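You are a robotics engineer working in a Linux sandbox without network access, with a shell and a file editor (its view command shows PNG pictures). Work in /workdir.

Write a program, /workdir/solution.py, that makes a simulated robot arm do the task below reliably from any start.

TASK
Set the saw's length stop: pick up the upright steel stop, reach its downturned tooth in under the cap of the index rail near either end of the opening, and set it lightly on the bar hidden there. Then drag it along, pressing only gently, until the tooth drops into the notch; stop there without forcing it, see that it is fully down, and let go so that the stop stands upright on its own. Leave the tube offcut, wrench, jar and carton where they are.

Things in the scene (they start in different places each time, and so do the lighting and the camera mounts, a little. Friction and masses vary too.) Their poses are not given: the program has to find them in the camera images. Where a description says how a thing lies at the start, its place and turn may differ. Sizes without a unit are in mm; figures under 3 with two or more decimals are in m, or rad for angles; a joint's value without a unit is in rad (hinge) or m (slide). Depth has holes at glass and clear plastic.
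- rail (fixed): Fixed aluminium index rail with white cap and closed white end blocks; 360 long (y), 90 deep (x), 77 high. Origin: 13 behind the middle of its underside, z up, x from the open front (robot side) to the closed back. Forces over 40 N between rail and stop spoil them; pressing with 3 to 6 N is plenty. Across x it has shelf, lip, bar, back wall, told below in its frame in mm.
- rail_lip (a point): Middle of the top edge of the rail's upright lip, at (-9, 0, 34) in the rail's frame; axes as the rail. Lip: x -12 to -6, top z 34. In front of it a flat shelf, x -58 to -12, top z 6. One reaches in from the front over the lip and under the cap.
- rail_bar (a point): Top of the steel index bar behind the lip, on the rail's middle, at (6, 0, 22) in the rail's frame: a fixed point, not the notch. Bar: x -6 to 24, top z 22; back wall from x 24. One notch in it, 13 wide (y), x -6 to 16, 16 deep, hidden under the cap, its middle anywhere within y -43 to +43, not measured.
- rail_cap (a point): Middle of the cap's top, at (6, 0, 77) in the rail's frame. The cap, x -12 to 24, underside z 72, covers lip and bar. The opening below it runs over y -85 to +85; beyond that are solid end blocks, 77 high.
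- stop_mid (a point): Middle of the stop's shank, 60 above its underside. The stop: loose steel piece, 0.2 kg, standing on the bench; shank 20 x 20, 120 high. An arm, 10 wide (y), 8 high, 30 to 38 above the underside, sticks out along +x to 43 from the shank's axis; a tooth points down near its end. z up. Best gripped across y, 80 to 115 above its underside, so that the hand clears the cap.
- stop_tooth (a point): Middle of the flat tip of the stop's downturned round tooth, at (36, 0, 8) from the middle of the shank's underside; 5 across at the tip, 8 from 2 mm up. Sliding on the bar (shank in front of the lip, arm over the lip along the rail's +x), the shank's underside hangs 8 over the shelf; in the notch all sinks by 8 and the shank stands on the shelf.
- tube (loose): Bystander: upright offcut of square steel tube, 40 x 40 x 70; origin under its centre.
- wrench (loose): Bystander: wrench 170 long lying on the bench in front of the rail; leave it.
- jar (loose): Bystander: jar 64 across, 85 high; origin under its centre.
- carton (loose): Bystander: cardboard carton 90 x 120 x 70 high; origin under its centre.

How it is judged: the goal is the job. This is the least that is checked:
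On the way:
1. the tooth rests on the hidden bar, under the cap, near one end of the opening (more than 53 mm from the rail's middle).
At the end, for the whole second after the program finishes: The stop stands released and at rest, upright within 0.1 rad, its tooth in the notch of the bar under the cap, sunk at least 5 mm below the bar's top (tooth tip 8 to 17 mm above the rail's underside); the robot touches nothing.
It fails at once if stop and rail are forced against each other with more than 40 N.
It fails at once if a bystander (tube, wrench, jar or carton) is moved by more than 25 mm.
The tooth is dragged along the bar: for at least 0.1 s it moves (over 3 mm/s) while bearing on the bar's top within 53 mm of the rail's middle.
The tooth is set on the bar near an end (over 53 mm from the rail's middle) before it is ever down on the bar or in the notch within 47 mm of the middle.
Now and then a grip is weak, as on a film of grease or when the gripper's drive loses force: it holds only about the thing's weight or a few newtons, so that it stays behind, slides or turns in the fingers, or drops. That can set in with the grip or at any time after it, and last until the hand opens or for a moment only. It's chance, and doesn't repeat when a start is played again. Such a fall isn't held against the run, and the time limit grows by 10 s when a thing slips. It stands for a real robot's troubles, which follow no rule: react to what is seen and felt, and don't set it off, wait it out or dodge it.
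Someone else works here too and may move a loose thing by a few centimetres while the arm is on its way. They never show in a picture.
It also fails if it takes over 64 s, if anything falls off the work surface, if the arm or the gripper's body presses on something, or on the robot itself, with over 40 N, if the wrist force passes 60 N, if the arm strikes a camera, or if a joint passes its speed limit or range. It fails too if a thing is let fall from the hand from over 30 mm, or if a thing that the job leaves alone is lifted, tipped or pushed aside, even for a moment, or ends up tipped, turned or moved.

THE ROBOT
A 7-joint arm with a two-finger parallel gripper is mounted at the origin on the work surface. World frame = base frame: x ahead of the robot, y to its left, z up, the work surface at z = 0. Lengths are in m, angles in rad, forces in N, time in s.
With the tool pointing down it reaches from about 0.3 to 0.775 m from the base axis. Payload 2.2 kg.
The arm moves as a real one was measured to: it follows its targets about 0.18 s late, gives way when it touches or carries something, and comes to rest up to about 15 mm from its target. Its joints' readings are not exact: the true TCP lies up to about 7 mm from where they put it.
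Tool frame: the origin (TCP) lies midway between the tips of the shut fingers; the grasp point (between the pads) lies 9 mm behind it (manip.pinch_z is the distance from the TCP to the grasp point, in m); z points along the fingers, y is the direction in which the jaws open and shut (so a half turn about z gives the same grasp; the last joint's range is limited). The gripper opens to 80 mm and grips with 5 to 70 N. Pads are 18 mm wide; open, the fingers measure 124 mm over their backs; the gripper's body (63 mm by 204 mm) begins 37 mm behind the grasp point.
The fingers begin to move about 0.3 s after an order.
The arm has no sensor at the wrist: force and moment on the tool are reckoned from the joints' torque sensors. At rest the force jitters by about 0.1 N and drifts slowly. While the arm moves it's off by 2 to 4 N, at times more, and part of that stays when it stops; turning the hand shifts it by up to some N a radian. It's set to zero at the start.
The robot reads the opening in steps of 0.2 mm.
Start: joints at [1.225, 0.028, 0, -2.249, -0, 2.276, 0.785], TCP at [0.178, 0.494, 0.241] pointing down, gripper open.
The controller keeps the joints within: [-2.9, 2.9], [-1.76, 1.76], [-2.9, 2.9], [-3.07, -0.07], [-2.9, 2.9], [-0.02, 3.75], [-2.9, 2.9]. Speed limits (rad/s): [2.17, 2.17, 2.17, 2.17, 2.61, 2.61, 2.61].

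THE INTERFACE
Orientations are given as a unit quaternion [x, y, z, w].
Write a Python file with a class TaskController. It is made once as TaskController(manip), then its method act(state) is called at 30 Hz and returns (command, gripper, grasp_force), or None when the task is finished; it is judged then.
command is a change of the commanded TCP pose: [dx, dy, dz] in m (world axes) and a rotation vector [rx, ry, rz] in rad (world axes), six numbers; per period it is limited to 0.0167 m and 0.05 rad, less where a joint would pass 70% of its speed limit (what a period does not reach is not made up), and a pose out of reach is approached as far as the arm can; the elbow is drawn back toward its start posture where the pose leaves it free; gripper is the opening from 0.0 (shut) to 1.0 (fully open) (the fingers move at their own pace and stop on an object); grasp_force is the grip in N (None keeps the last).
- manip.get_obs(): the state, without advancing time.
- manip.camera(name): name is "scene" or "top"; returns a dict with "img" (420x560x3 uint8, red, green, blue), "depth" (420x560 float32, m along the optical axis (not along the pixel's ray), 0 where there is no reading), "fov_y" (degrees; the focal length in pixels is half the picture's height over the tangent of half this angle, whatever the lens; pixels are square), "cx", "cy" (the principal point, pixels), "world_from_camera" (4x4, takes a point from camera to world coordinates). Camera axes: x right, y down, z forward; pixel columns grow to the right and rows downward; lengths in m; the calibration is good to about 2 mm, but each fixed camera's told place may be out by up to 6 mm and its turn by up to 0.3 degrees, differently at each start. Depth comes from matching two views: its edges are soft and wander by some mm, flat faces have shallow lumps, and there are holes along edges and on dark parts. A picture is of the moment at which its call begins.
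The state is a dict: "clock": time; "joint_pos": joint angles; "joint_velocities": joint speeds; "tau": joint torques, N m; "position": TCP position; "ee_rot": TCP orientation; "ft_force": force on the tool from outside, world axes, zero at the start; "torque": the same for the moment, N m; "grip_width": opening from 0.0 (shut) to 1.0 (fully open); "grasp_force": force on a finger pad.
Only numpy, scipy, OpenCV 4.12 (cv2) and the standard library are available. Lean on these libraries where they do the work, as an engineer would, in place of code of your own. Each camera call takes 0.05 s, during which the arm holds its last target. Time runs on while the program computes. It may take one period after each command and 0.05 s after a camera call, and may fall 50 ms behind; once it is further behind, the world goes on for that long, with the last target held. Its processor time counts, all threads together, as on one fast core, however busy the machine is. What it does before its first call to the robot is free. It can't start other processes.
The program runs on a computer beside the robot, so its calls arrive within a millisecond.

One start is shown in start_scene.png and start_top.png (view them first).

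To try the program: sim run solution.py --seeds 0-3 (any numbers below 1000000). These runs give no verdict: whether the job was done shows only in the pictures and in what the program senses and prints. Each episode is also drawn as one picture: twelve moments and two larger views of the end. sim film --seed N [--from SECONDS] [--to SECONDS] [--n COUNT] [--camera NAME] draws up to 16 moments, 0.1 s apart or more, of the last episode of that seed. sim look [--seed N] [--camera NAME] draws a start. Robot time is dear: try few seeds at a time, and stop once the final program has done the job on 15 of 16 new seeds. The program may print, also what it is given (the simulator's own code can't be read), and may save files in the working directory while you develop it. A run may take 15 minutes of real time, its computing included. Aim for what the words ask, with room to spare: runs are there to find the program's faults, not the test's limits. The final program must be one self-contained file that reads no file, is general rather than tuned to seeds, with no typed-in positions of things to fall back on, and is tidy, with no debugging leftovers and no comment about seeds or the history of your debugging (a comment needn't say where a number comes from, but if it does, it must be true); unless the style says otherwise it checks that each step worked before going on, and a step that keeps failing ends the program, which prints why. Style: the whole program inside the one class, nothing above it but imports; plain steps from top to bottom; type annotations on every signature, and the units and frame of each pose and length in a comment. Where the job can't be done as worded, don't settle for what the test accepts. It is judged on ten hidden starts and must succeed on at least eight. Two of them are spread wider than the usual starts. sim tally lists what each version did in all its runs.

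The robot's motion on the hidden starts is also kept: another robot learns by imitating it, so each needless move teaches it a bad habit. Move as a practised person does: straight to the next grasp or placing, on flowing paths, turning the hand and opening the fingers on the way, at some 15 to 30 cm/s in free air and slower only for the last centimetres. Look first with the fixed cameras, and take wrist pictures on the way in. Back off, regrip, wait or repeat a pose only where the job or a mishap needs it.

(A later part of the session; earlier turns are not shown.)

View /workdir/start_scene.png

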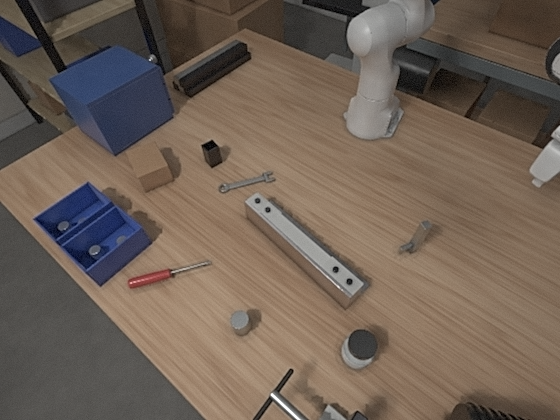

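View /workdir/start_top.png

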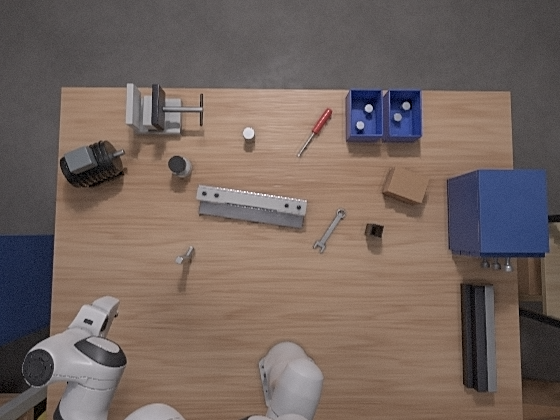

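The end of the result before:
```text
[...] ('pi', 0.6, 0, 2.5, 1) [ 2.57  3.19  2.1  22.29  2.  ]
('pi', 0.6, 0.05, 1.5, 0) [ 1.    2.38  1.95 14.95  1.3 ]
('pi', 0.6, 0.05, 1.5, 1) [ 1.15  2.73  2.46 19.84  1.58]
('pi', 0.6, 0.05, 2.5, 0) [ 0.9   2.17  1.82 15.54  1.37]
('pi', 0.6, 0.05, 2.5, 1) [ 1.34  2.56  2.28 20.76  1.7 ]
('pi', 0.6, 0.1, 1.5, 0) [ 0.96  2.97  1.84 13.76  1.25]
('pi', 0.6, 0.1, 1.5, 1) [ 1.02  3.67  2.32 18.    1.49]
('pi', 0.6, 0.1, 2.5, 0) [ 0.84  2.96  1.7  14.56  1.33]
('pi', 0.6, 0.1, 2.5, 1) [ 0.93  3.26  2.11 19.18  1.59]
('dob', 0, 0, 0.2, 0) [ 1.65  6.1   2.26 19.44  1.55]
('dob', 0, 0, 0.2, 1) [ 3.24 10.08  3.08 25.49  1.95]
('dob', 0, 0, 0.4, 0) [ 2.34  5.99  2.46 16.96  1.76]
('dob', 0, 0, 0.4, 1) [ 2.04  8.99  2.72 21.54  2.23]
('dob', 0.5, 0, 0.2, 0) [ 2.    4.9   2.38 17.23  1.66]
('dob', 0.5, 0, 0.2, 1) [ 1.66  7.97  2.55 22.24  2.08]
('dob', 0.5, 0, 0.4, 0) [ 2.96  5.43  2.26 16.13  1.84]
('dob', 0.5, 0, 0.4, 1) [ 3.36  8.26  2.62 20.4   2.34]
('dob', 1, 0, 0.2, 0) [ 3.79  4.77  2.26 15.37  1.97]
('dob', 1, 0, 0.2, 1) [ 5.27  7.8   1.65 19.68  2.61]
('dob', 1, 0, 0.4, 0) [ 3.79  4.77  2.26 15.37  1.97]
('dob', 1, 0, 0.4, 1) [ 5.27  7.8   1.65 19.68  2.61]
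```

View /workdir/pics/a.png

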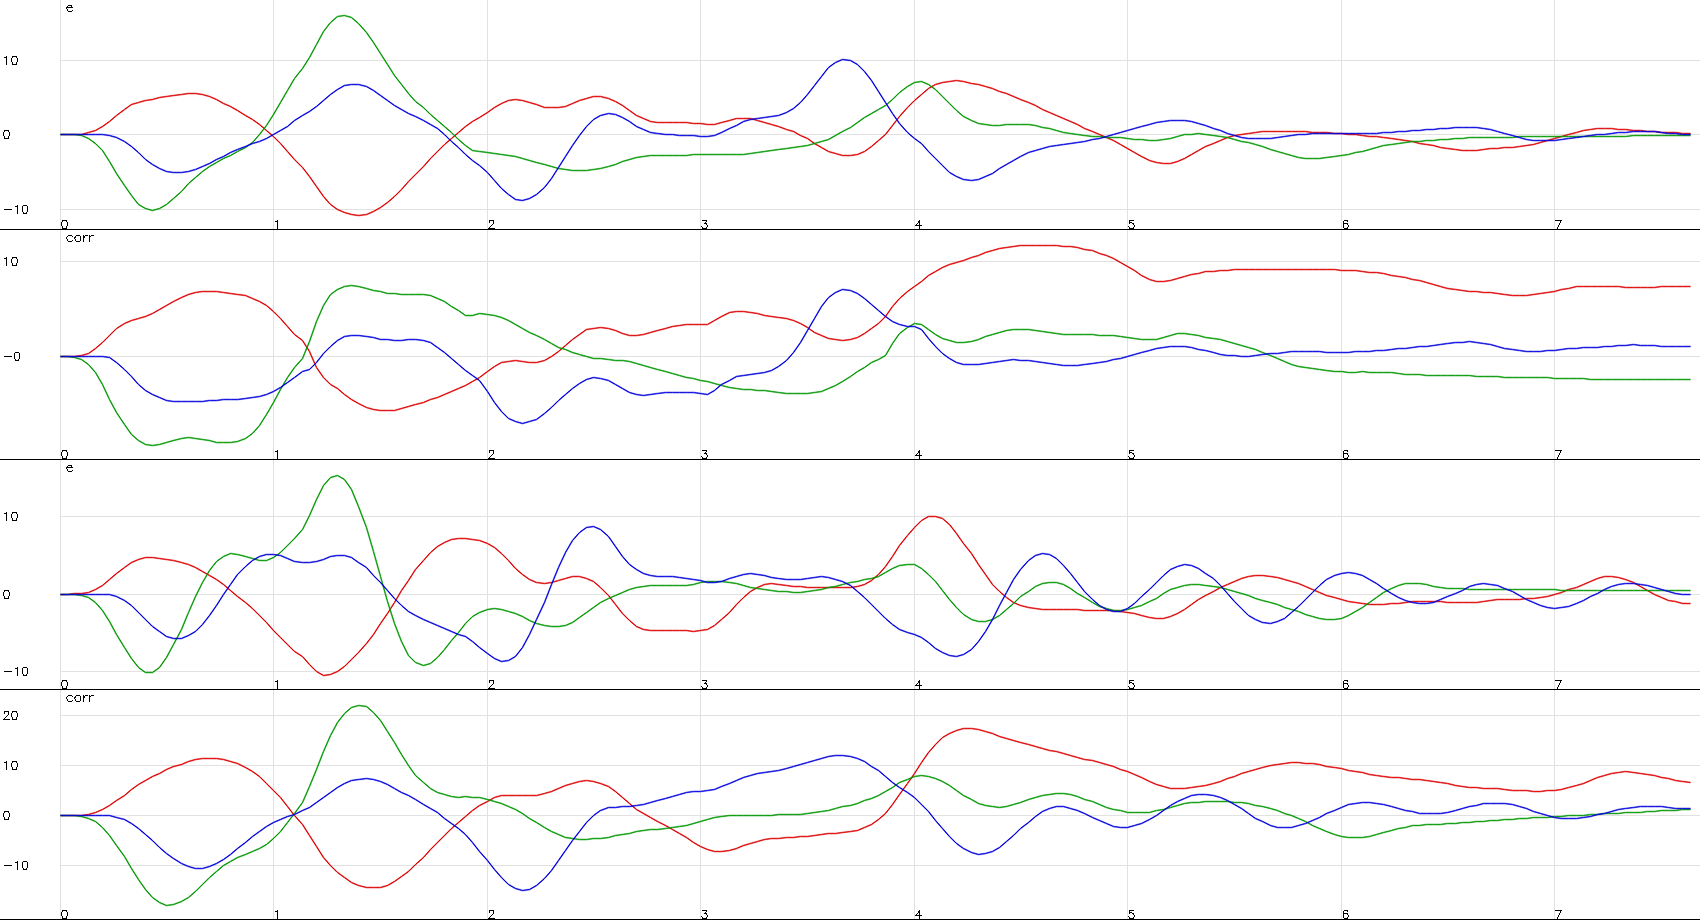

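```bash
cd /workdir; python3 - <<'E'
s=open('solution.py').read()
s=s.replace("self.lagged = [self.hand(), self.hand()]","self.lagged = [self.hand()] * 3")
s=s.replace("enumerate((self.planned, self.lagged[0])):","enumerate(self.lagged):")
s=s.replace("self.lagged[i] = self.moved(self.lagged[i], 0.17 * self.difference(source, self.lagged[i]))","self.lagged[i] = self.moved(source, 0.2 * self.difference(self.lagged[i - 1] if i else self.planned, source))")
s=s.replace("self.lagged[1], hand","self.lagged[2], hand").replace("self.lagged[1], self.tip","self.lagged[2], self.tip")
s=s.replace("self.trim += active * error * np.repeat([3.0, 2.0], 3)","self.trim += (not self.soft) * error * np.repeat([2.5, 1.5], 3)")
s=s.replace("np.repeat([1.2, 0.5], 3) * error + np.repeat([0.12, 0], 3)","np.repeat([0.6, 0.3], 3) * error + np.repeat([0.05, 0], 3)")
s=s.replace("self.time += min(elapsed, 0.05)","self.time += min(elapsed, 0.09)")
s=s.replace("0.32","0.28")
s=s.replace('''        self.look("top")
''','''        view = self.look("scene")
        self.note("final", *self.fit_stop([view], self.rail @ self.pose([-0.031, self.notch, 0.006]), [0.006, 0.006, 0.005, 0.05, 0.05, 0.1], 0.15))
''').replace('''        self.look("scene")
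        view''','        view').replace('''        self.note("open")
''','''        self.note("open")
        self.notch = self.tooth()[1]
''')
open('solution.py','w').write(s)
E
sim run dev/logged.py --seeds 3-12 | grep -v -e track -e drawn
```

```text
seed 3: ran (16.57 s, 0.06 s of it while the program computed)
  peaks (forces smoothed over 0.04 s; joint_speed as a share of its limit): {'wrist_N': 6.39, 'joint_speed': 0.31}; upsets: ['stop was moved 25 mm at 0.7 s']
  printed:
    0.10 found [364.8 335.8 0.0 | 0.0 0.0 86.6]
    3.11 gripped [-0.3 0.7 84.6 | 180.0 0.0 0.0] 19.88
    5.24 held [550.7 122.7 31.5 | -1.2 -2.2 7.6] 0.0311 (-65.6 75.3 40.9) (-63.0 73.6 37.8)
    8.22 pressed (5.0 66.1 23.0)
    12.56 drop (10.3 -34.3 19.4) 0.023
    13.26 sunk (9.5 -36.5 14.6) 0.008354
    15.22 final [631.7 20.4 3.6 | 2.2 -2.7 2.3] 0.09399
    saved 653_54 rail [654.0 54.3 0.0 | 0.0 0.0 1.7] t=15.2
seed 4: ran (15.74 s, 0.06 s of it while the program computed)
  peaks (forces smoothed over 0.04 s; joint_speed as a share of its limit): {'wrist_N': 10.7, 'joint_speed': 0.65}
  printed:
    0.10 found [373.1 333.1 0.0 | 0.0 0.0 134.3]
    3.11 gripped [-2.0 0.6 85.6 | 180.0 0.0 0.0] 19.64
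    5.97 held [486.3 77.5 26.1 | 1.5 -2.6 -2.1] 0.0838 (-72.1 74.3 35.7) (-61.3 71.2 39.1)
    8.93 pressed (9.9 67.0 27.4)
    11.69 drop (10.8 6.0 23.2) 0.02741
    12.39 sunk (11.2 5.9 18.6) 0.008773
    14.39 final [547.6 10.7 6.7 | -0.8 -0.0 -9.6] 0.1236
    saved 581_-8 rail [582.0 -8.4 0.0 | 0.0 0.0 -8.7] t=14.4
seed 5: ran (17.1 s, 0.07 s of it while the program computed)
  peaks (forces smoothed over 0.04 s; joint_speed as a share of its limit): {'wrist_N': 7.9, 'joint_speed': 0.36}
  printed:
    0.10 found [478.6 230.2 0.0 | 0.0 0.0 73.7]
    3.63 gripped [-2.5 0.0 83.4 | 180.0 0.0 0.0] 19.64
    5.60 held [498.4 61.3 29.8 | -0.4 1.1 0.3] 0.03306 (-58.6 73.1 37.2) (-56.8 71.4 38.1)
    8.58 pressed (4.8 66.3 22.7)
    13.05 drop (9.5 -37.8 18.7) 0.02275
    13.75 sunk (9.1 -39.1 14.1) 0.008652
    15.75 final [554.4 -53.4 -0.7 | 1.3 1.0 -14.2] 0.0595
    saved 587_-15 rail [587.3 -15.9 0.0 | 0.0 0.0 -4.5] t=15.8
seed 6: ran (20.06 s, 0.06 s of it while the program computed)
  peaks (forces smoothed over 0.04 s; joint_speed as a share of its limit): {'wrist_N': 12.51, 'joint_speed': 0.63}
  printed:
    0.10 found [400.9 -359.3 0.0 | 0.0 0.0 144.9]
    5.36 gripped [0.3 -1.0 83.5 | 180.0 0.0 0.0] 19.88
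    8.32 held [426.7 17.8 36.5 | 2.4 -0.8 -3.7] 0.07819 (-65.1 -63.7 45.0) (-59.4 -70.6 38.3)
    11.44 pressed (7.3 -66.0 21.8)
    16.07 drop (5.9 41.8 17.9) 0.02183
    16.77 sunk (7.2 44.5 13.9) 0.007895
    18.71 final [498.1 127.5 3.6 | 0.8 -1.9 -4.6] 0.08994
    saved 530_75 rail [530.3 75.9 0.0 | 0.0 0.0 -2.5] t=18.7
seed 7: ran (17.86 s, 0.07 s of it while the program computed)
  peaks (forces smoothed over 0.04 s; joint_speed as a share of its limit): {'wrist_N': 3.4, 'joint_speed': 0.64}
  printed:
    0.10 found [362.9 -349.3 0.0 | 0.0 0.0 145.9]
    5.29 gripped [-0.2 -0.1 85.0 | 180.0 0.0 0.0] 19.4
    8.29 held [518.6 61.6 35.8 | 3.4 0.7 -2.7] 0.05415 (-77.1 -67.7 43.4) (-61.9 -71.3 39.9)
    11.47 pressed (6.4 -65.2 23.5)
    13.88 drop (4.9 -13.5 20.4) 0.0235
    14.57 sunk (5.4 -10.5 14.6) 0.008949
    16.51 final [605.2 112.7 6.3 | 2.1 -1.9 -8.9] 0.04379
    saved 638_119 rail [638.0 119.2 0.0 | 0.0 0.0 -5.7] t=16.5
seed 8: ran (13.77 s, 0.07 s of it while the program computed)
  peaks (forces smoothed over 0.04 s; joint_speed as a share of its limit): {'wrist_N': 2.94, 'joint_speed': 0.26}; upsets: ['stop was moved 16 mm at 1.1 s']
  printed:
    0.10 found [323.8 354.4 0.0 | 0.0 0.0 71.6]
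    3.00 gripped [-0.9 0.2 84.1 | 180.0 0.0 0.0] 19.4
    5.00 held [517.8 162.2 32.3 | -2.8 -2.0 7.1] 0.04186 (-65.4 71.7 41.5) (-64.0 73.7 38.2)
    7.95 pressed (5.0 66.1 22.7)
    9.75 drop (9.8 28.6 19.4) 0.0227
    10.45 sunk (9.5 25.8 14.5) 0.008231
    12.42 final [598.7 131.3 3.3 | 2.1 -2.6 12.7] 0.08417
    saved 625_102 rail [625.6 102.5 0.0 | 0.0 0.0 5.9] t=12.4
seed 9: ran (18.15 s, 0.07 s of it while the program computed)
  peaks (forces smoothed over 0.04 s; joint_speed as a share of its limit): {'wrist_N': 3.34, 'joint_speed': 0.61}; upsets: ['stop was moved 22 mm at 3.0 s']
  printed:
    0.10 found [401.9 -258.5 0.0 | 0.0 0.0 71.3]
    4.98 gripped [1.1 -2.0 83.2 | 180.0 0.0 0.0] 19.4
    7.05 held [449.3 6.6 37.7 | 4.1 -0.8 10.1] 0.04872 (-74.5 -66.5 46.1) (-63.3 -72.0 42.9)
    10.20 pressed (5.2 -65.8 23.0)
    14.13 drop (3.8 22.6 18.8) 0.02303
    14.83 sunk (4.1 25.7 14.2) 0.00886
    16.80 final [518.4 105.6 4.9 | 1.5 -1.5 6.4] 0.0575
    saved 552_85 rail [552.4 85.9 0.0 | 0.0 0.0 5.6] t=16.8
seed 10: ran (15.35 s, 0.07 s of it while the program computed)
  peaks (forces smoothed over 0.04 s; joint_speed as a share of its limit): {'wrist_N': 3.68, 'joint_speed': 0.47}
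  printed:
    0.10 found [496.5 364.1 0.0 | 0.0 0.0 -62.3]
    3.45 gripped [-2.5 -1.8 84.9 | 180.0 0.0 180.0] 19.88
    5.62 held [488.2 51.4 30.2 | 0.4 -0.8 -13.9] 0.03042 (-60.4 73.2 38.7) (-58.3 69.0 38.5)
    8.40 pressed (4.9 66.0 26.6)
    11.30 drop (11.1 2.1 23.5) 0.02657
    12.00 sunk (9.3 -1.6 17.6) 0.008958
    14.00 final [545.3 -30.0 8.1 | 1.6 -0.0 -10.9] 0.05655
    saved 573_-37 rail [573.4 -37.6 0.0 | 0.0 0.0 -7.5] t=14.0
seed 11: ran (17.07 s, 0.06 s of it while the program computed)
  peaks (forces smoothed over 0.04 s; joint_speed as a share of its limit): {'wrist_N': 3.55, 'joint_speed': 0.47}
  printed:
    0.10 found [453.4 323.9 0.0 | 0.0 0.0 112.1]
    3.38 gripped [-2.3 -1.5 84.5 | 180.0 0.0 0.0] 19.88
    5.94 held [476.7 -28.3 36.8 | 0.5 2.2 -4.1] 0.058 (-73.2 74.0 43.4) (-65.1 75.5 40.1)
    9.03 pressed (4.9 66.1 22.6)
    13.06 drop (6.0 -27.0 19.1) 0.02265
    13.76 sunk (4.7 -30.0 13.9) 0.008719
    15.72 final [536.2 -140.3 7.6 | -0.8 0.7 -13.5] 0.06824
    saved 572_-116 rail [572.6 -116.2 0.0 | 0.0 0.0 -9.6] t=15.7
seed 12: ran (17.14 s, 0.06 s of it while the program computed)
  peaks (forces smoothed over 0.04 s; joint_speed as a share of its limit): {'wrist_N': 14.6, 'joint_speed': 0.64}
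  printed:
    0.10 found [467.1 -313.3 0.0 | 0.0 0.0 -36.9]
    5.24 gripped [3.2 -0.4 83.5 | 180.0 0.0 180.0] 19.4
    7.61 held [437.1 44.0 31.4 | -0.8 0.3 -6.2] 0.05517 (-56.1 -75.7 39.2) (-55.2 -75.0 38.7)
    10.66 pressed (5.3 -65.9 21.1)
    13.12 drop (6.3 -14.5 17.8) 0.0211
    13.82 sunk (6.7 -10.1 13.6) 0.007547
    15.79 final [465.6 114.9 -56.5 | 3.5 29.8 -31.3] 4.64
    saved 537_108 rail [537.6 108.8 0.0 | 0.0 0.0 -6.7] t=15.8
10 run
```

```bash
cd /workdir; python3 dev/pl.py 581_-8; cp pics/a.png pics/b.png; python3 dev/pl.py 537_108; ls pics
```

View /workdir/pics/b.png

View /workdir/pics/a.png

```text
a.png
b.png
film_12_0.png
film_12_1.png
film_12_2.png
film_22_10.png
film_22_11.png
film_22_12.png
film_22_3.png
film_22_4.png
film_22_5.png
film_22_6.png
film_22_7.png
film_22_8.png
film_22_9.png
film_9_2.png
m_scene.png
m_top.png
```

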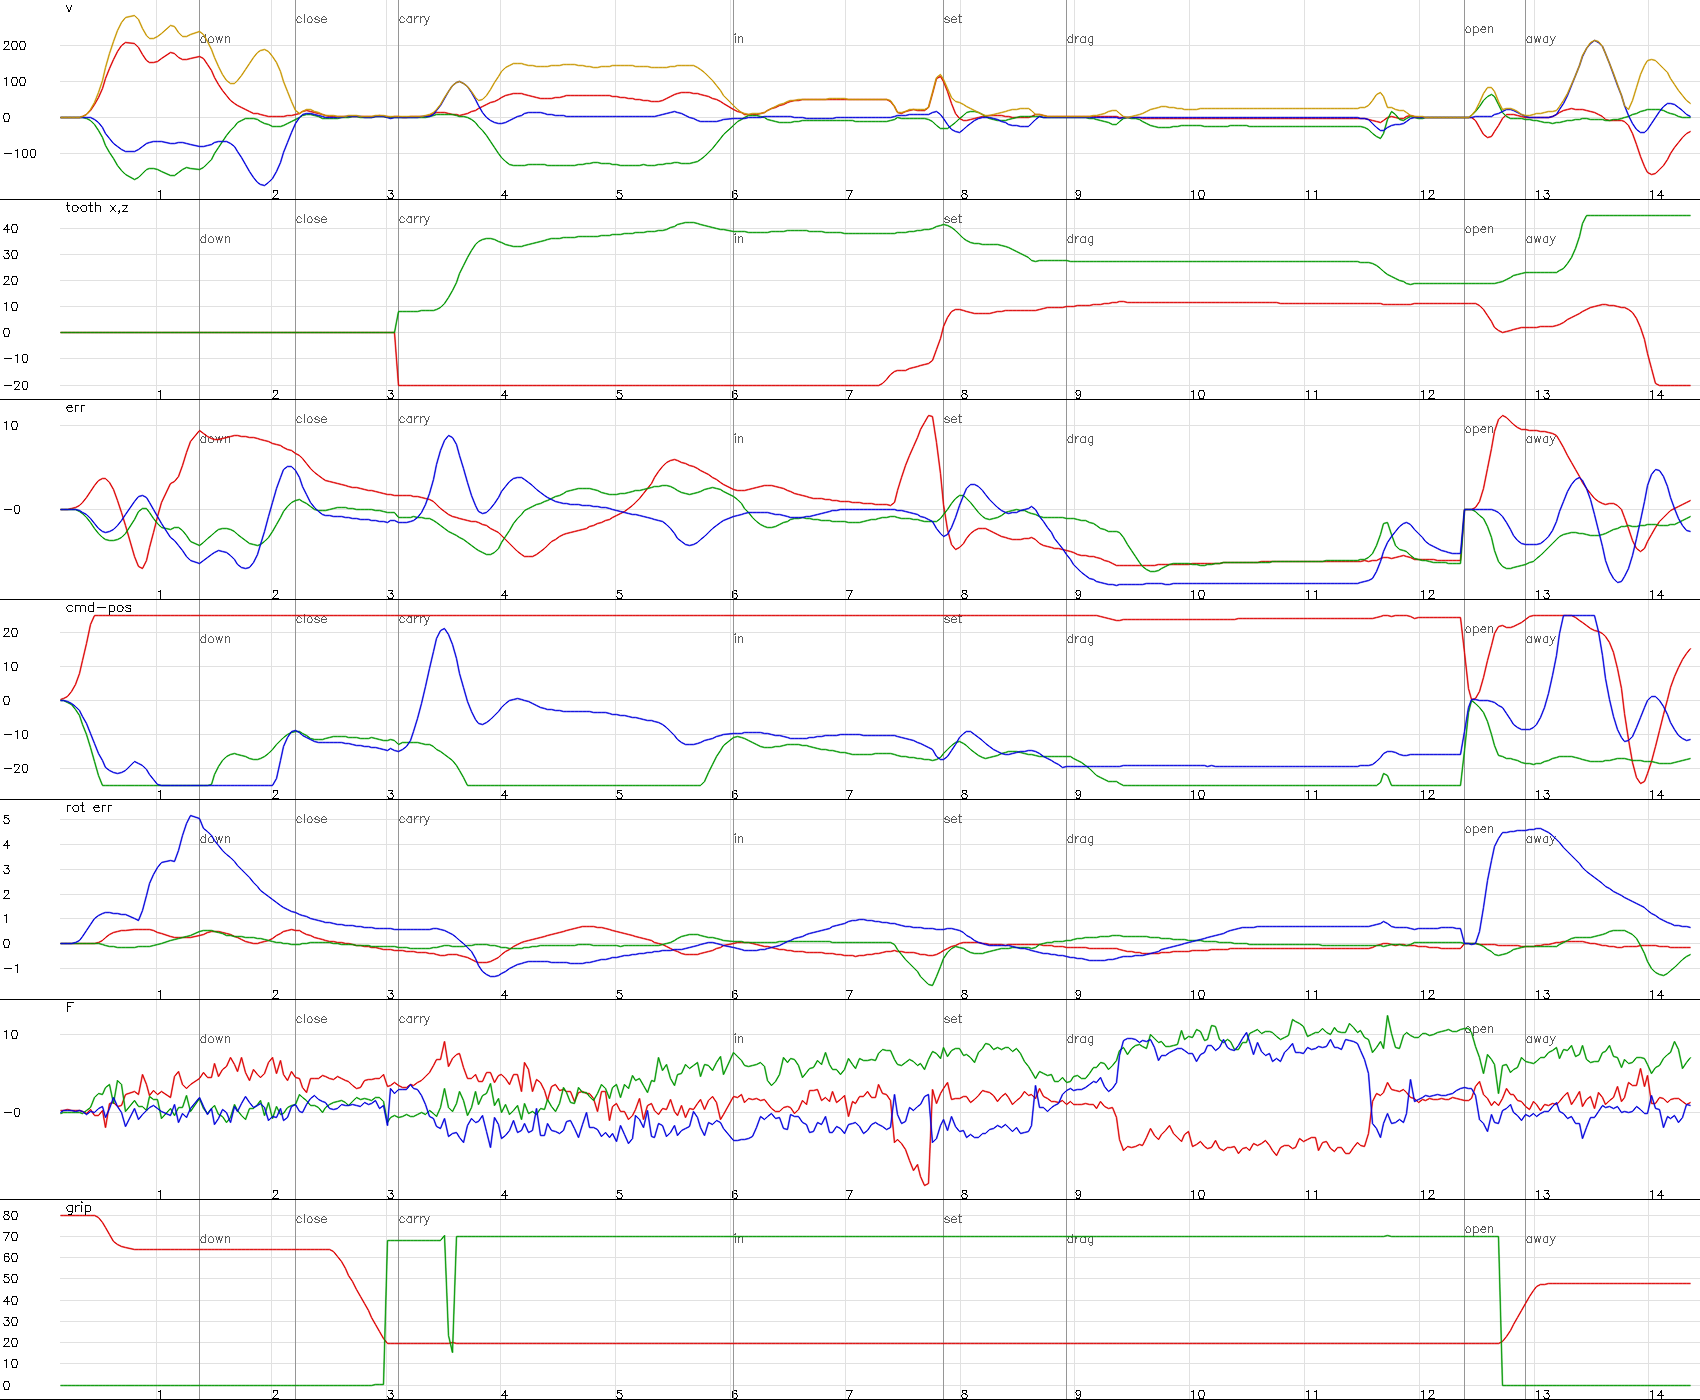

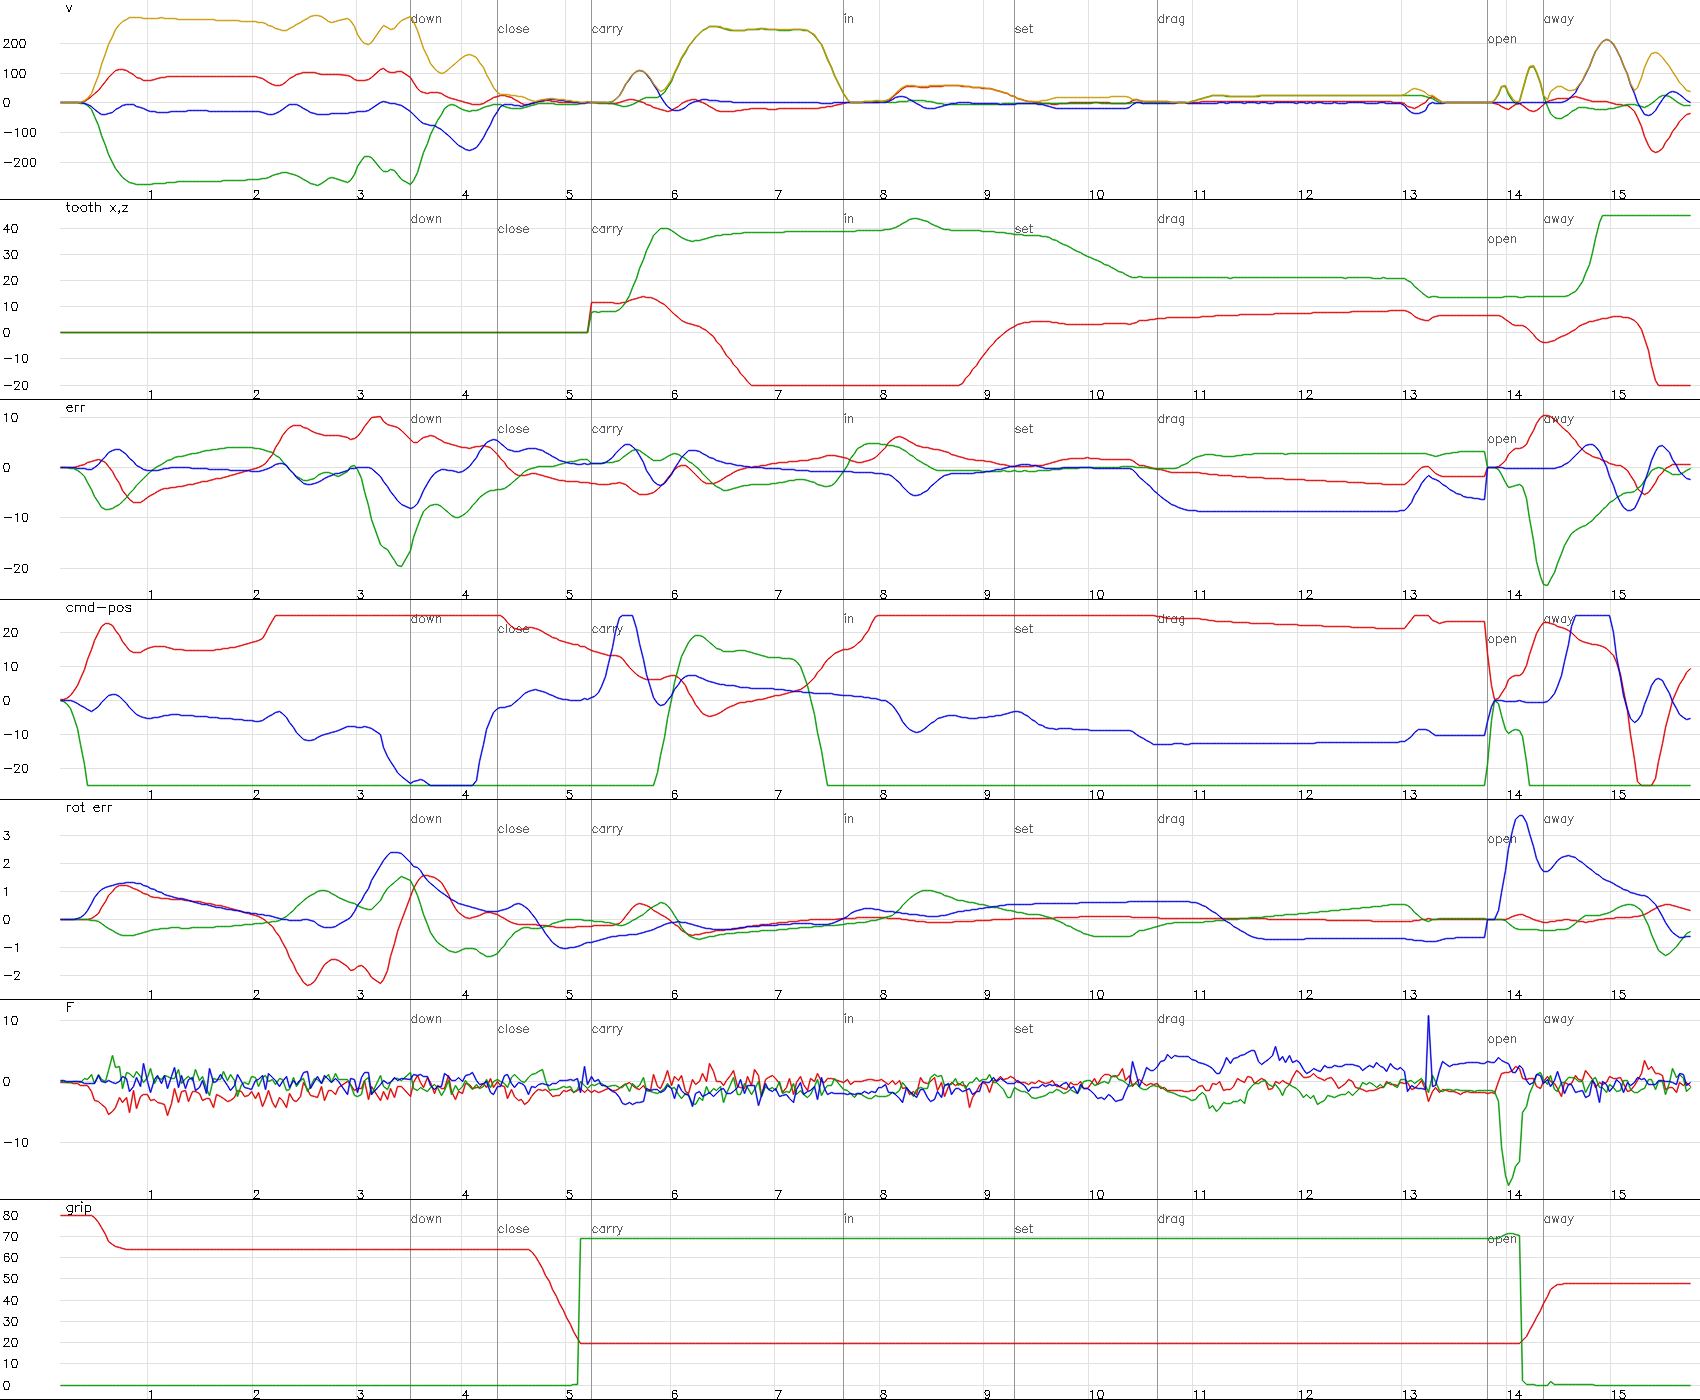

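```bash
cd /workdir; python3 - <<'E'
import pickle,glob,numpy as np
np.set_printoptions(suppress=True,precision=2,linewidth=150)
for f in sorted(glob.glob('data/run_*')):
    L=pickle.load(open(f,'rb'))['log']; g=[l for l in L if l['tag'] in('carry','look','in','set','drag')]
    G=np.array([l['grasp_force'] for l in g]); W=np.array([l['grip_width']*80 for l in g]); print(f,G.min().round(1),G.max().round(1),np.unique(W.round(2)))
for k in ('581_-8','573_-37'):
    L=pickle.load(open(f'data/run_{k}.pkl','rb'))['log']; t0=[l['clock'] for l in L if l['tag']=='carry'][0]
    for l in L:
        if t0-.25<l['clock']<t0+.8: print('%.2f'%l['clock'],l['position']*1e3,'%.2f %.1f'%(l['grip_width']*80,l['grasp_force']),l['ft_force'],l['torque'])
E
sim tally
```

View /workdir/pics/film_22_12.png

```text
data/run_530_75.pkl 66.6 67.0 [19.88]
data/run_537_108.pkl 68.9 69.1 [19.4]
data/run_552_85.pkl 69.6 69.8 [19.4]
data/run_572_-116.pkl 67.0 67.4 [19.64 19.88]
data/run_573_-37.pkl 15.8 70.0 [19.4  19.64 19.88]
data/run_581_-8.pkl 15.4 70.4 [19.4  19.64 19.88]
data/run_587_-15.pkl 68.2 68.5 [19.64]
data/run_625_102.pkl 68.9 69.1 [19.4  19.64]
data/run_638_119.pkl 69.9 70.0 [19.4]
data/run_653_54.pkl 66.8 67.5 [19.64 19.88]
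data/run_664_-61.pkl 69.3 69.4 [19.4]
data/run_676_110.pkl 69.8 69.8 [19.4]
data/run_698_-18.pkl 69.5 69.6 [19.4]
2.88 [371.   333.48  85.5 ] 31.77 0.0 [4.32 0.8  1.13] [ 0.09 -0.74  0.1 ]
2.91 [371.11 333.52  85.55] 28.61 0.3 [4.52 1.21 1.49] [ 0.18 -0.8   0.09]
2.94 [371.26 333.6   85.63] 25.22 0.1 [4.59 1.19 0.42] [ 0.15 -0.74  0.09]
2.98 [371.38 333.68  85.7 ] 22.07 0.1 [4.93 0.59 0.81] [ 0.05 -0.81  0.07]
3.01 [371.5  333.77  85.77] 19.64 68.2 [ 3.04 -1.85 -1.74] [-0.57 -0.35  0.02]
3.04 [371.51 333.73  85.6 ] 19.64 68.0 [ 3.24 -1.16  3.  ] [-0.32 -0.54 -0.  ]
3.08 [371.56 333.72  85.61] 19.64 68.0 [ 3.69 -1.05  2.45] [-0.29 -0.54 -0.01]
3.11 [371.59 333.69  85.6 ] 19.64 68.0 [ 3.22 -1.18  2.89] [-0.29 -0.49 -0.01]
3.14 [371.64 333.69  85.61] 19.64 68.0 [ 3.07 -1.09  2.93] [-0.3  -0.46 -0.  ]
3.17 [371.67 333.66  85.6 ] 19.64 68.0 [ 3.01 -0.83  2.91] [-0.28 -0.44  0.  ]
3.21 [371.7  333.62  85.59] 19.64 68.0 [ 3.46 -1.04  3.5 ] [-0.3  -0.48  0.  ]
3.24 [371.76 333.58  85.59] 19.64 68.0 [ 3.34 -1.06  3.01] [-0.3  -0.43 -0.  ]
3.27 [371.83 333.57  85.61] 19.64 68.0 [ 3.67 -0.93  2.87] [-0.27 -0.56  0.01]
3.31 [371.92 333.59  85.65] 19.64 68.0 [ 3.96 -0.72  2.1 ] [-0.21 -0.64  0.02]
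3.34 [372.02 333.62  85.71] 19.64 68.0 [ 4.48 -0.95  1.03] [-0.22 -0.76  0.01]
3.38 [372.15 333.65  85.78] 19.64 68.1 [ 5.04 -0.58 -0.55] [-0.16 -0.88  0.02]
3.41 [372.41 333.72  85.93] 19.64 68.1 [ 5.9  -1.15 -0.8 ] [-0.25 -1.01  0.  ]
3.44 [372.81 333.92  86.32] 19.64 68.1 [ 6.59 -1.62 -1.88] [-0.29 -1.09 -0.01]
3.48 [373.27 334.18  87.13] 19.64 68.1 [ 6.75 -0.44 -2.13] [-0.11 -1.14  0.05]
3.51 [373.72 334.5   88.54] 19.40 70.4 [ 9.41  1.6  -0.78] [ 0.47 -1.83 -0.04]
3.54 [374.12 334.8   90.65] 19.64 23.4 [ 5.91 -0.29 -3.2 ] [-0.02 -0.98 -0.03]
3.58 [374.45 335.08  93.36] 19.88 15.4 [ 6.81 -0.92 -2.77] [-0.15 -1.08  0.  ]
3.61 [374.71 335.3   96.51] 19.40 70.0 [ 7.5  -0.03 -2.61] [-0.08 -1.17  0.06]
3.64 [374.91 335.44  99.84] 19.40 70.0 [ 7.84  1.45 -3.24] [ 0.15 -1.16  0.14]
3.67 [375.15 335.54 103.16] 19.40 70.0 [ 5.84  0.62 -3.9 ] [ 0.05 -0.8   0.08]
3.71 [375.48 335.57 106.23] 19.40 70.0 [ 4.16 -1.06 -1.76] [-0.23 -0.64 -0.03]
3.74 [375.93 335.48 108.85] 19.40 70.0 [ 4.42 -0.07 -0.87] [-0.08 -0.72  0.01]
3.77 [376.5  335.16 110.88] 19.40 70.0 [ 5.21  1.91 -1.4 ] [ 0.23 -0.83  0.14]
3.81 [377.25 334.52 112.28] 19.40 70.0 [ 4.08  0.37 -1.16] [ 0.01 -0.67  0.06]
3.84 [378.16 333.55 113.05] 19.40 70.0 [ 4.23  1.45 -0.4 ] [ 0.15 -0.74  0.11]
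3.88 [379.27 332.16 113.27] 19.40 70.0 [ 5.43  1.6  -2.54] [ 0.18 -0.82  0.12]
3.22 [497.32 366.78  84.99] 31.77 0.0 [-0.47 -2.05  0.75] [ 0.11 -0.18 -0.38]
3.25 [497.37 366.77  84.99] 28.61 0.0 [-0.81 -2.14  1.16] [ 0.09 -0.29 -0.4 ]
3.28 [497.41 366.75  84.99] 25.22 0.0 [-0.47 -1.92  1.37] [ 0.05 -0.31 -0.36]
3.32 [497.52 366.75  85.01] 22.07 0.1 [-0.74 -2.    1.22] [ 0.03 -0.28 -0.35]
3.35 [497.61 366.74  85.03] 19.88 68.2 [-1.92 -2.66  0.71] [-0.23 -0.1  -0.3 ]
3.38 [497.59 366.7   84.96] 19.88 68.1 [-0.75 -1.49  1.23] [-0.08 -0.39 -0.27]
3.42 [497.61 366.68  84.96] 19.88 68.1 [-0.86 -1.31  1.8 ] [-0.06 -0.4  -0.28]
3.45 [497.63 366.66  84.95] 19.88 68.1 [-0.86 -1.64  2.16] [-0.04 -0.33 -0.3 ]
3.48 [497.65 366.64  84.94] 19.88 68.1 [-0.54 -1.35  2.1 ] [-0.03 -0.22 -0.23]
3.52 [497.65 366.61  84.93] 19.88 68.1 [-0.59 -1.16  2.26] [-0.03 -0.19 -0.21]
3.55 [497.7  366.56  84.92] 19.88 68.1 [-0.6  -1.13  2.09] [ 0.01 -0.08 -0.22]
3.58 [497.74 366.51  84.92] 19.88 68.1 [-0.76 -1.17  2.16] [ 0.02 -0.02 -0.22]
3.62 [497.75 366.48  84.91] 19.88 68.1 [-0.59 -0.83  2.65] [ 0.   -0.05 -0.18]
3.65 [497.75 366.51  84.94] 19.88 68.1 [-0.21 -1.11  1.86] [ 0.01 -0.08 -0.21]
3.68 [497.77 366.53  85.  ] 19.88 68.1 [-0.27 -1.36  0.58] [ 0.   -0.16 -0.24]
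3.72 [497.83 366.51  85.09] 19.88 68.1 [ 0.03 -1.23 -1.13] [ 0.01 -0.24 -0.21]
3.75 [497.95 366.5   85.33] 19.88 68.1 [-0.01 -1.79 -1.56] [ 0.03 -0.19 -0.28]
3.78 [498.24 366.55  85.99] 19.88 68.1 [-0.09 -1.35 -1.77] [-0.04 -0.22 -0.21]
3.82 [498.72 366.7   87.28] 19.88 68.1 [ 0.72 -2.   -2.89] [ 0.1  -0.04 -0.29]
3.85 [499.23 366.88  89.26] 19.88 68.1 [-1.05 -1.82 -4.44] [ 0.18  0.06 -0.38]
3.88 [499.68 367.04  91.95] 19.88 68.1 [-1.13 -1.48 -4.33] [ 0.16  0.07 -0.31]
3.92 [500.03 367.2   95.23] 19.88 68.1 [-0.3  -2.37 -3.39] [ 0.19  0.05 -0.4 ]
3.95 [500.32 367.34  98.9 ] 19.88 68.1 [ 1.3  -1.15 -2.46] [ 0.06  0.07 -0.14]
3.98 [500.55 367.46 102.67] 19.88 68.1 [ 1.14 -2.41 -3.32] [ 0.28  0.33 -0.38]
4.02 [500.75 367.51 106.29] 19.88 68.1 [-1.85 -2.64 -2.4 ] [ 0.32 -0.05 -0.62]
4.05 [500.88 367.39 109.43] 19.88 68.1 [-0.27 -0.98 -3.77] [ 0.32  0.38 -0.3 ]
4.08 [500.88 366.94 111.87] 19.88 68.1 [-0.58 -0.31 -2.62] [ 0.24  0.19 -0.22]
4.12 [500.74 366.02 113.49] 19.88 68.1 [ 1.04 -0.56 -2.11] [ 0.28  0.28 -0.22]
4.15 [500.45 364.46 114.26] 19.88 68.1 [-0.29 -0.35 -1.68] [ 0.29  0.04 -0.3 ]
4.18 [499.94 362.06 114.25] 19.88 68.1 [-0.38 -0.58 -1.51] [ 0.3   0.01 -0.35]
4.22 [499.31 358.8  113.66] 19.88 68.1 [-0.22  1.6  -0.87] [ 0.06 -0.14  0.01]
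version 1, dev/grab.py: 8 runs, on seeds 0-7; peak wrist force 0 N, highest fall 0 mm, largest shift of a thing to be left alone 0 mm
version 2, dev/ident.py: 1 runs, on seeds 2; peak wrist force 12 N, highest fall 0 mm, largest shift of a thing to be left alone 0 mm
version 3, dev/logged.py: 13 runs, on seeds 0-12; peak wrist force 15 N, highest fall 3 mm, largest shift of a thing to be left alone 0 mm
The program as it stands hasn't run.
```

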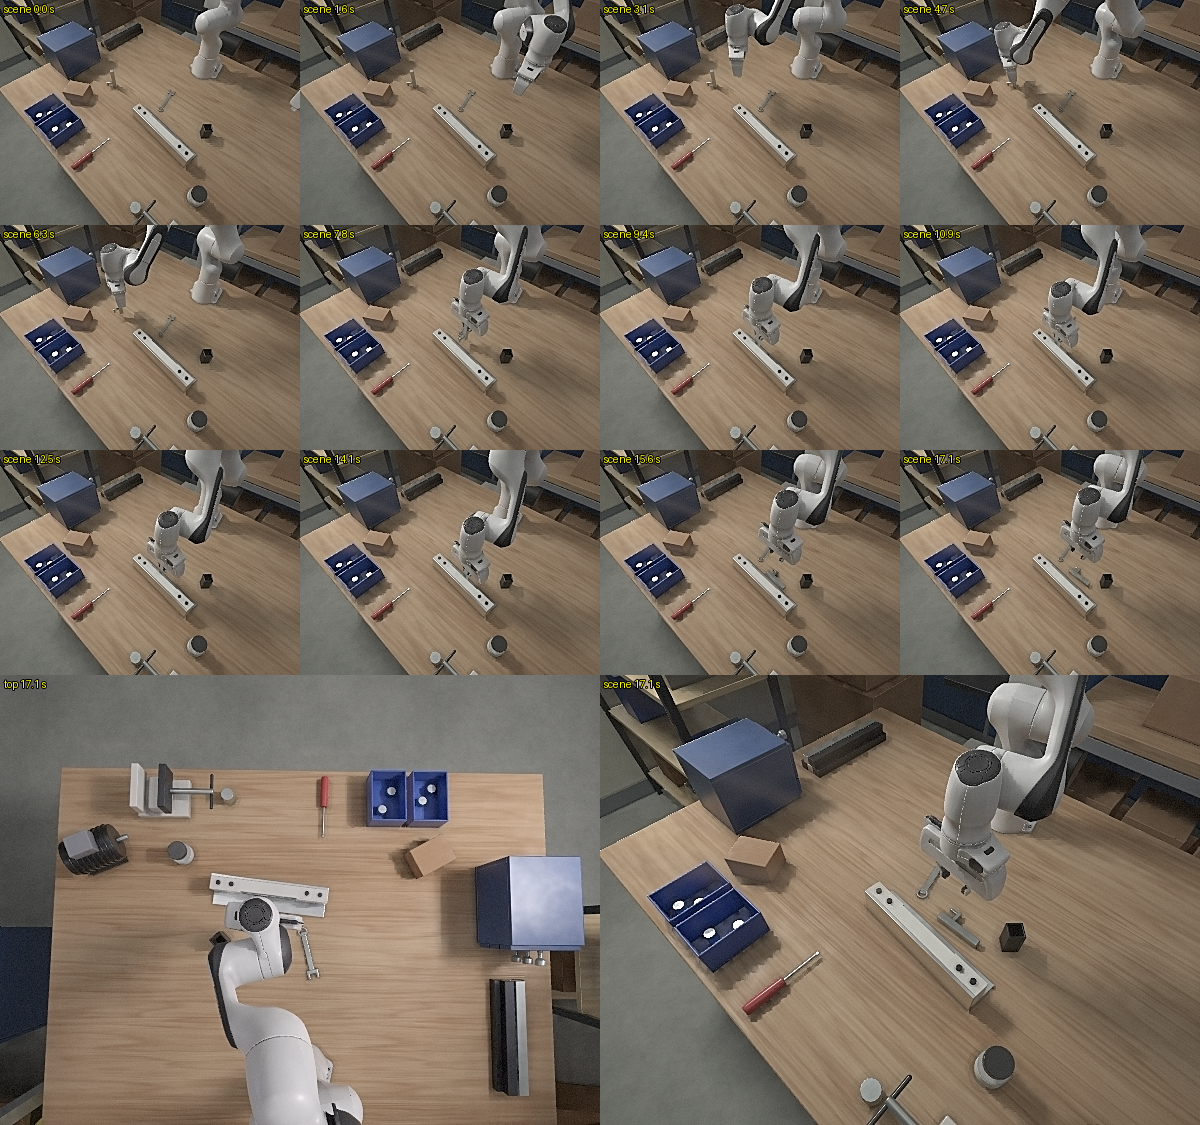

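```bash
cd /workdir; cat > dev/replay.py <<'E'
import os; os.environ['OMP_NUM_THREADS']='1'; os.environ['OPENBLAS_NUM_THREADS']='1'
import sys,time,pickle,glob,numpy as np,cv2; sys.path[:0]=['/workdir/dev','/workdir']
import solution
from logged import fmt
from itertools import product
cv2.setNumThreads(1); np.set_printoptions(suppress=True,precision=2,linewidth=160)
class M:
    pinch_z=.0088
    def __init__(s,d): s.d=d; s.i=0
    def camera(s,n):
        while s.d['pics'][s.i][1]!=n: s.i+=1
        s.i+=1; return s.d['pics'][s.i-1][3]
    def get_obs(s): return s.d['pics'][min(s.i,len(s.d['pics'])-1)][2]
def open_run(f):
    d=pickle.load(open(f,'rb')); m=M(d); c=solution.TaskController(m); c.state=m.get_obs(); c.survey(); return d,m,c
def draw(c,view,poses,k=6,h=30,cols=((0,255,0),(0,0,255),(255,0,0))):
    u,v=np.clip(np.round(c.project(view,c.apply(poses[0],np.array([0.01,0,.05])))),h,[560-h,420-h]).astype(int)
    im0=cv2.resize(np.clip(view['image'][v-h:v+h,u-h:u+h,::-1]*1.3,0,255).astype(np.uint8),None,fx=k,fy=k,interpolation=cv2.INTER_CUBIC); im=im0.copy()
    for T,col in zip(poses,cols):
      for lo,hi in c.STOP:
        C=np.array([[(lo,hi)[(i>>a)&1][a] for a in range(3)] for i in range(8)]); uv=(c.project(view,c.apply(T,C))-[u-h,v-h]+.5)*k-.5
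        for i in range(8):
            for a in range(3):
                if not (i>>a)&1: cv2.line(im,tuple((uv[i]*16).astype(int)),tuple((uv[i|1<<a]*16).astype(int)),col,1,cv2.LINE_AA,4)
    return cv2.addWeighted(im,.55,im0,.45,0)
def grid(ims,n,fn):
    ims=list(ims)+[ims[0]*0]*(-len(ims)%n); cv2.imwrite(fn,np.vstack([np.hstack(ims[i:i+n]) for i in range(0,len(ims),n)]))
E
cat > dev/v10.py <<'E'
from replay import *
ims=[]
for f in sorted(glob.glob('data/run_*')):
    d,m,c=open_run(f); N={n[1]:n for n in d['notes']}; i=N['held'][3]; m.i=i; v=c.look('scene'); held=N['gripped'][2][0]
    if '573' in f: print([(round(l['clock'],2),l['tag'],round(l['grasp_force'])) for l in d['log'] if l['tag'] in ('carry','in') and l['grasp_force']<65])
    s=d['pics'][i][2]; L=d['log']; t=np.array([l['clock'] for l in L]); sp=np.linalg.norm(np.gradient([l['position'] for l in L],t,axis=0)[np.searchsorted(t,s['clock'])-1])
    ims.append(draw(c,v,[N['held'][2][0],c.hand()@held],cols=((0,255,0),))); print(f,'speed %.0f'%(sp*1e3),'slide %.1f'%(N['pressed'][2][0][2]*1e3-22),fmt(N['held'][2][2]-N['held'][2][3]))
grid(ims,5,'pics/b.png')
E
python3 dev/v10.py
```

View /workdir/pics/b.png

```text
data/run_530_75.pkl speed 62 slide -0.2 (-5.6 6.9 6.7)
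data/run_537_108.pkl speed 93 slide -0.9 (-0.9 -0.7 0.4)
data/run_552_85.pkl speed 91 slide 1.0 (-11.2 5.4 3.3)
data/run_572_-116.pkl speed 82 slide 0.6 (-8.0 -1.5 3.3)
[(7.2, 'in', 39), (7.23, 'in', 19), (7.27, 'in', 16)]
data/run_573_-37.pkl speed 84 slide 4.6 (-2.1 4.2 0.2)
data/run_581_-8.pkl speed 62 slide 5.4 (-10.8 3.1 -3.4)
data/run_587_-15.pkl speed 54 slide 0.7 (-1.9 1.7 -1.0)
data/run_625_102.pkl speed 113 slide 0.7 (-1.4 -2.1 3.3)
data/run_638_119.pkl speed 103 slide 1.5 (-15.2 3.6 3.4)
data/run_653_54.pkl speed 107 slide 1.0 (-2.6 1.7 3.0)
data/run_664_-61.pkl speed 82 slide 0.7 (-5.3 3.1 3.9)
data/run_676_110.pkl speed 98 slide 0.0 (2.9 6.4 -0.1)
data/run_698_-18.pkl speed 104 slide 1.6 (-0.8 4.4 -0.9)
```

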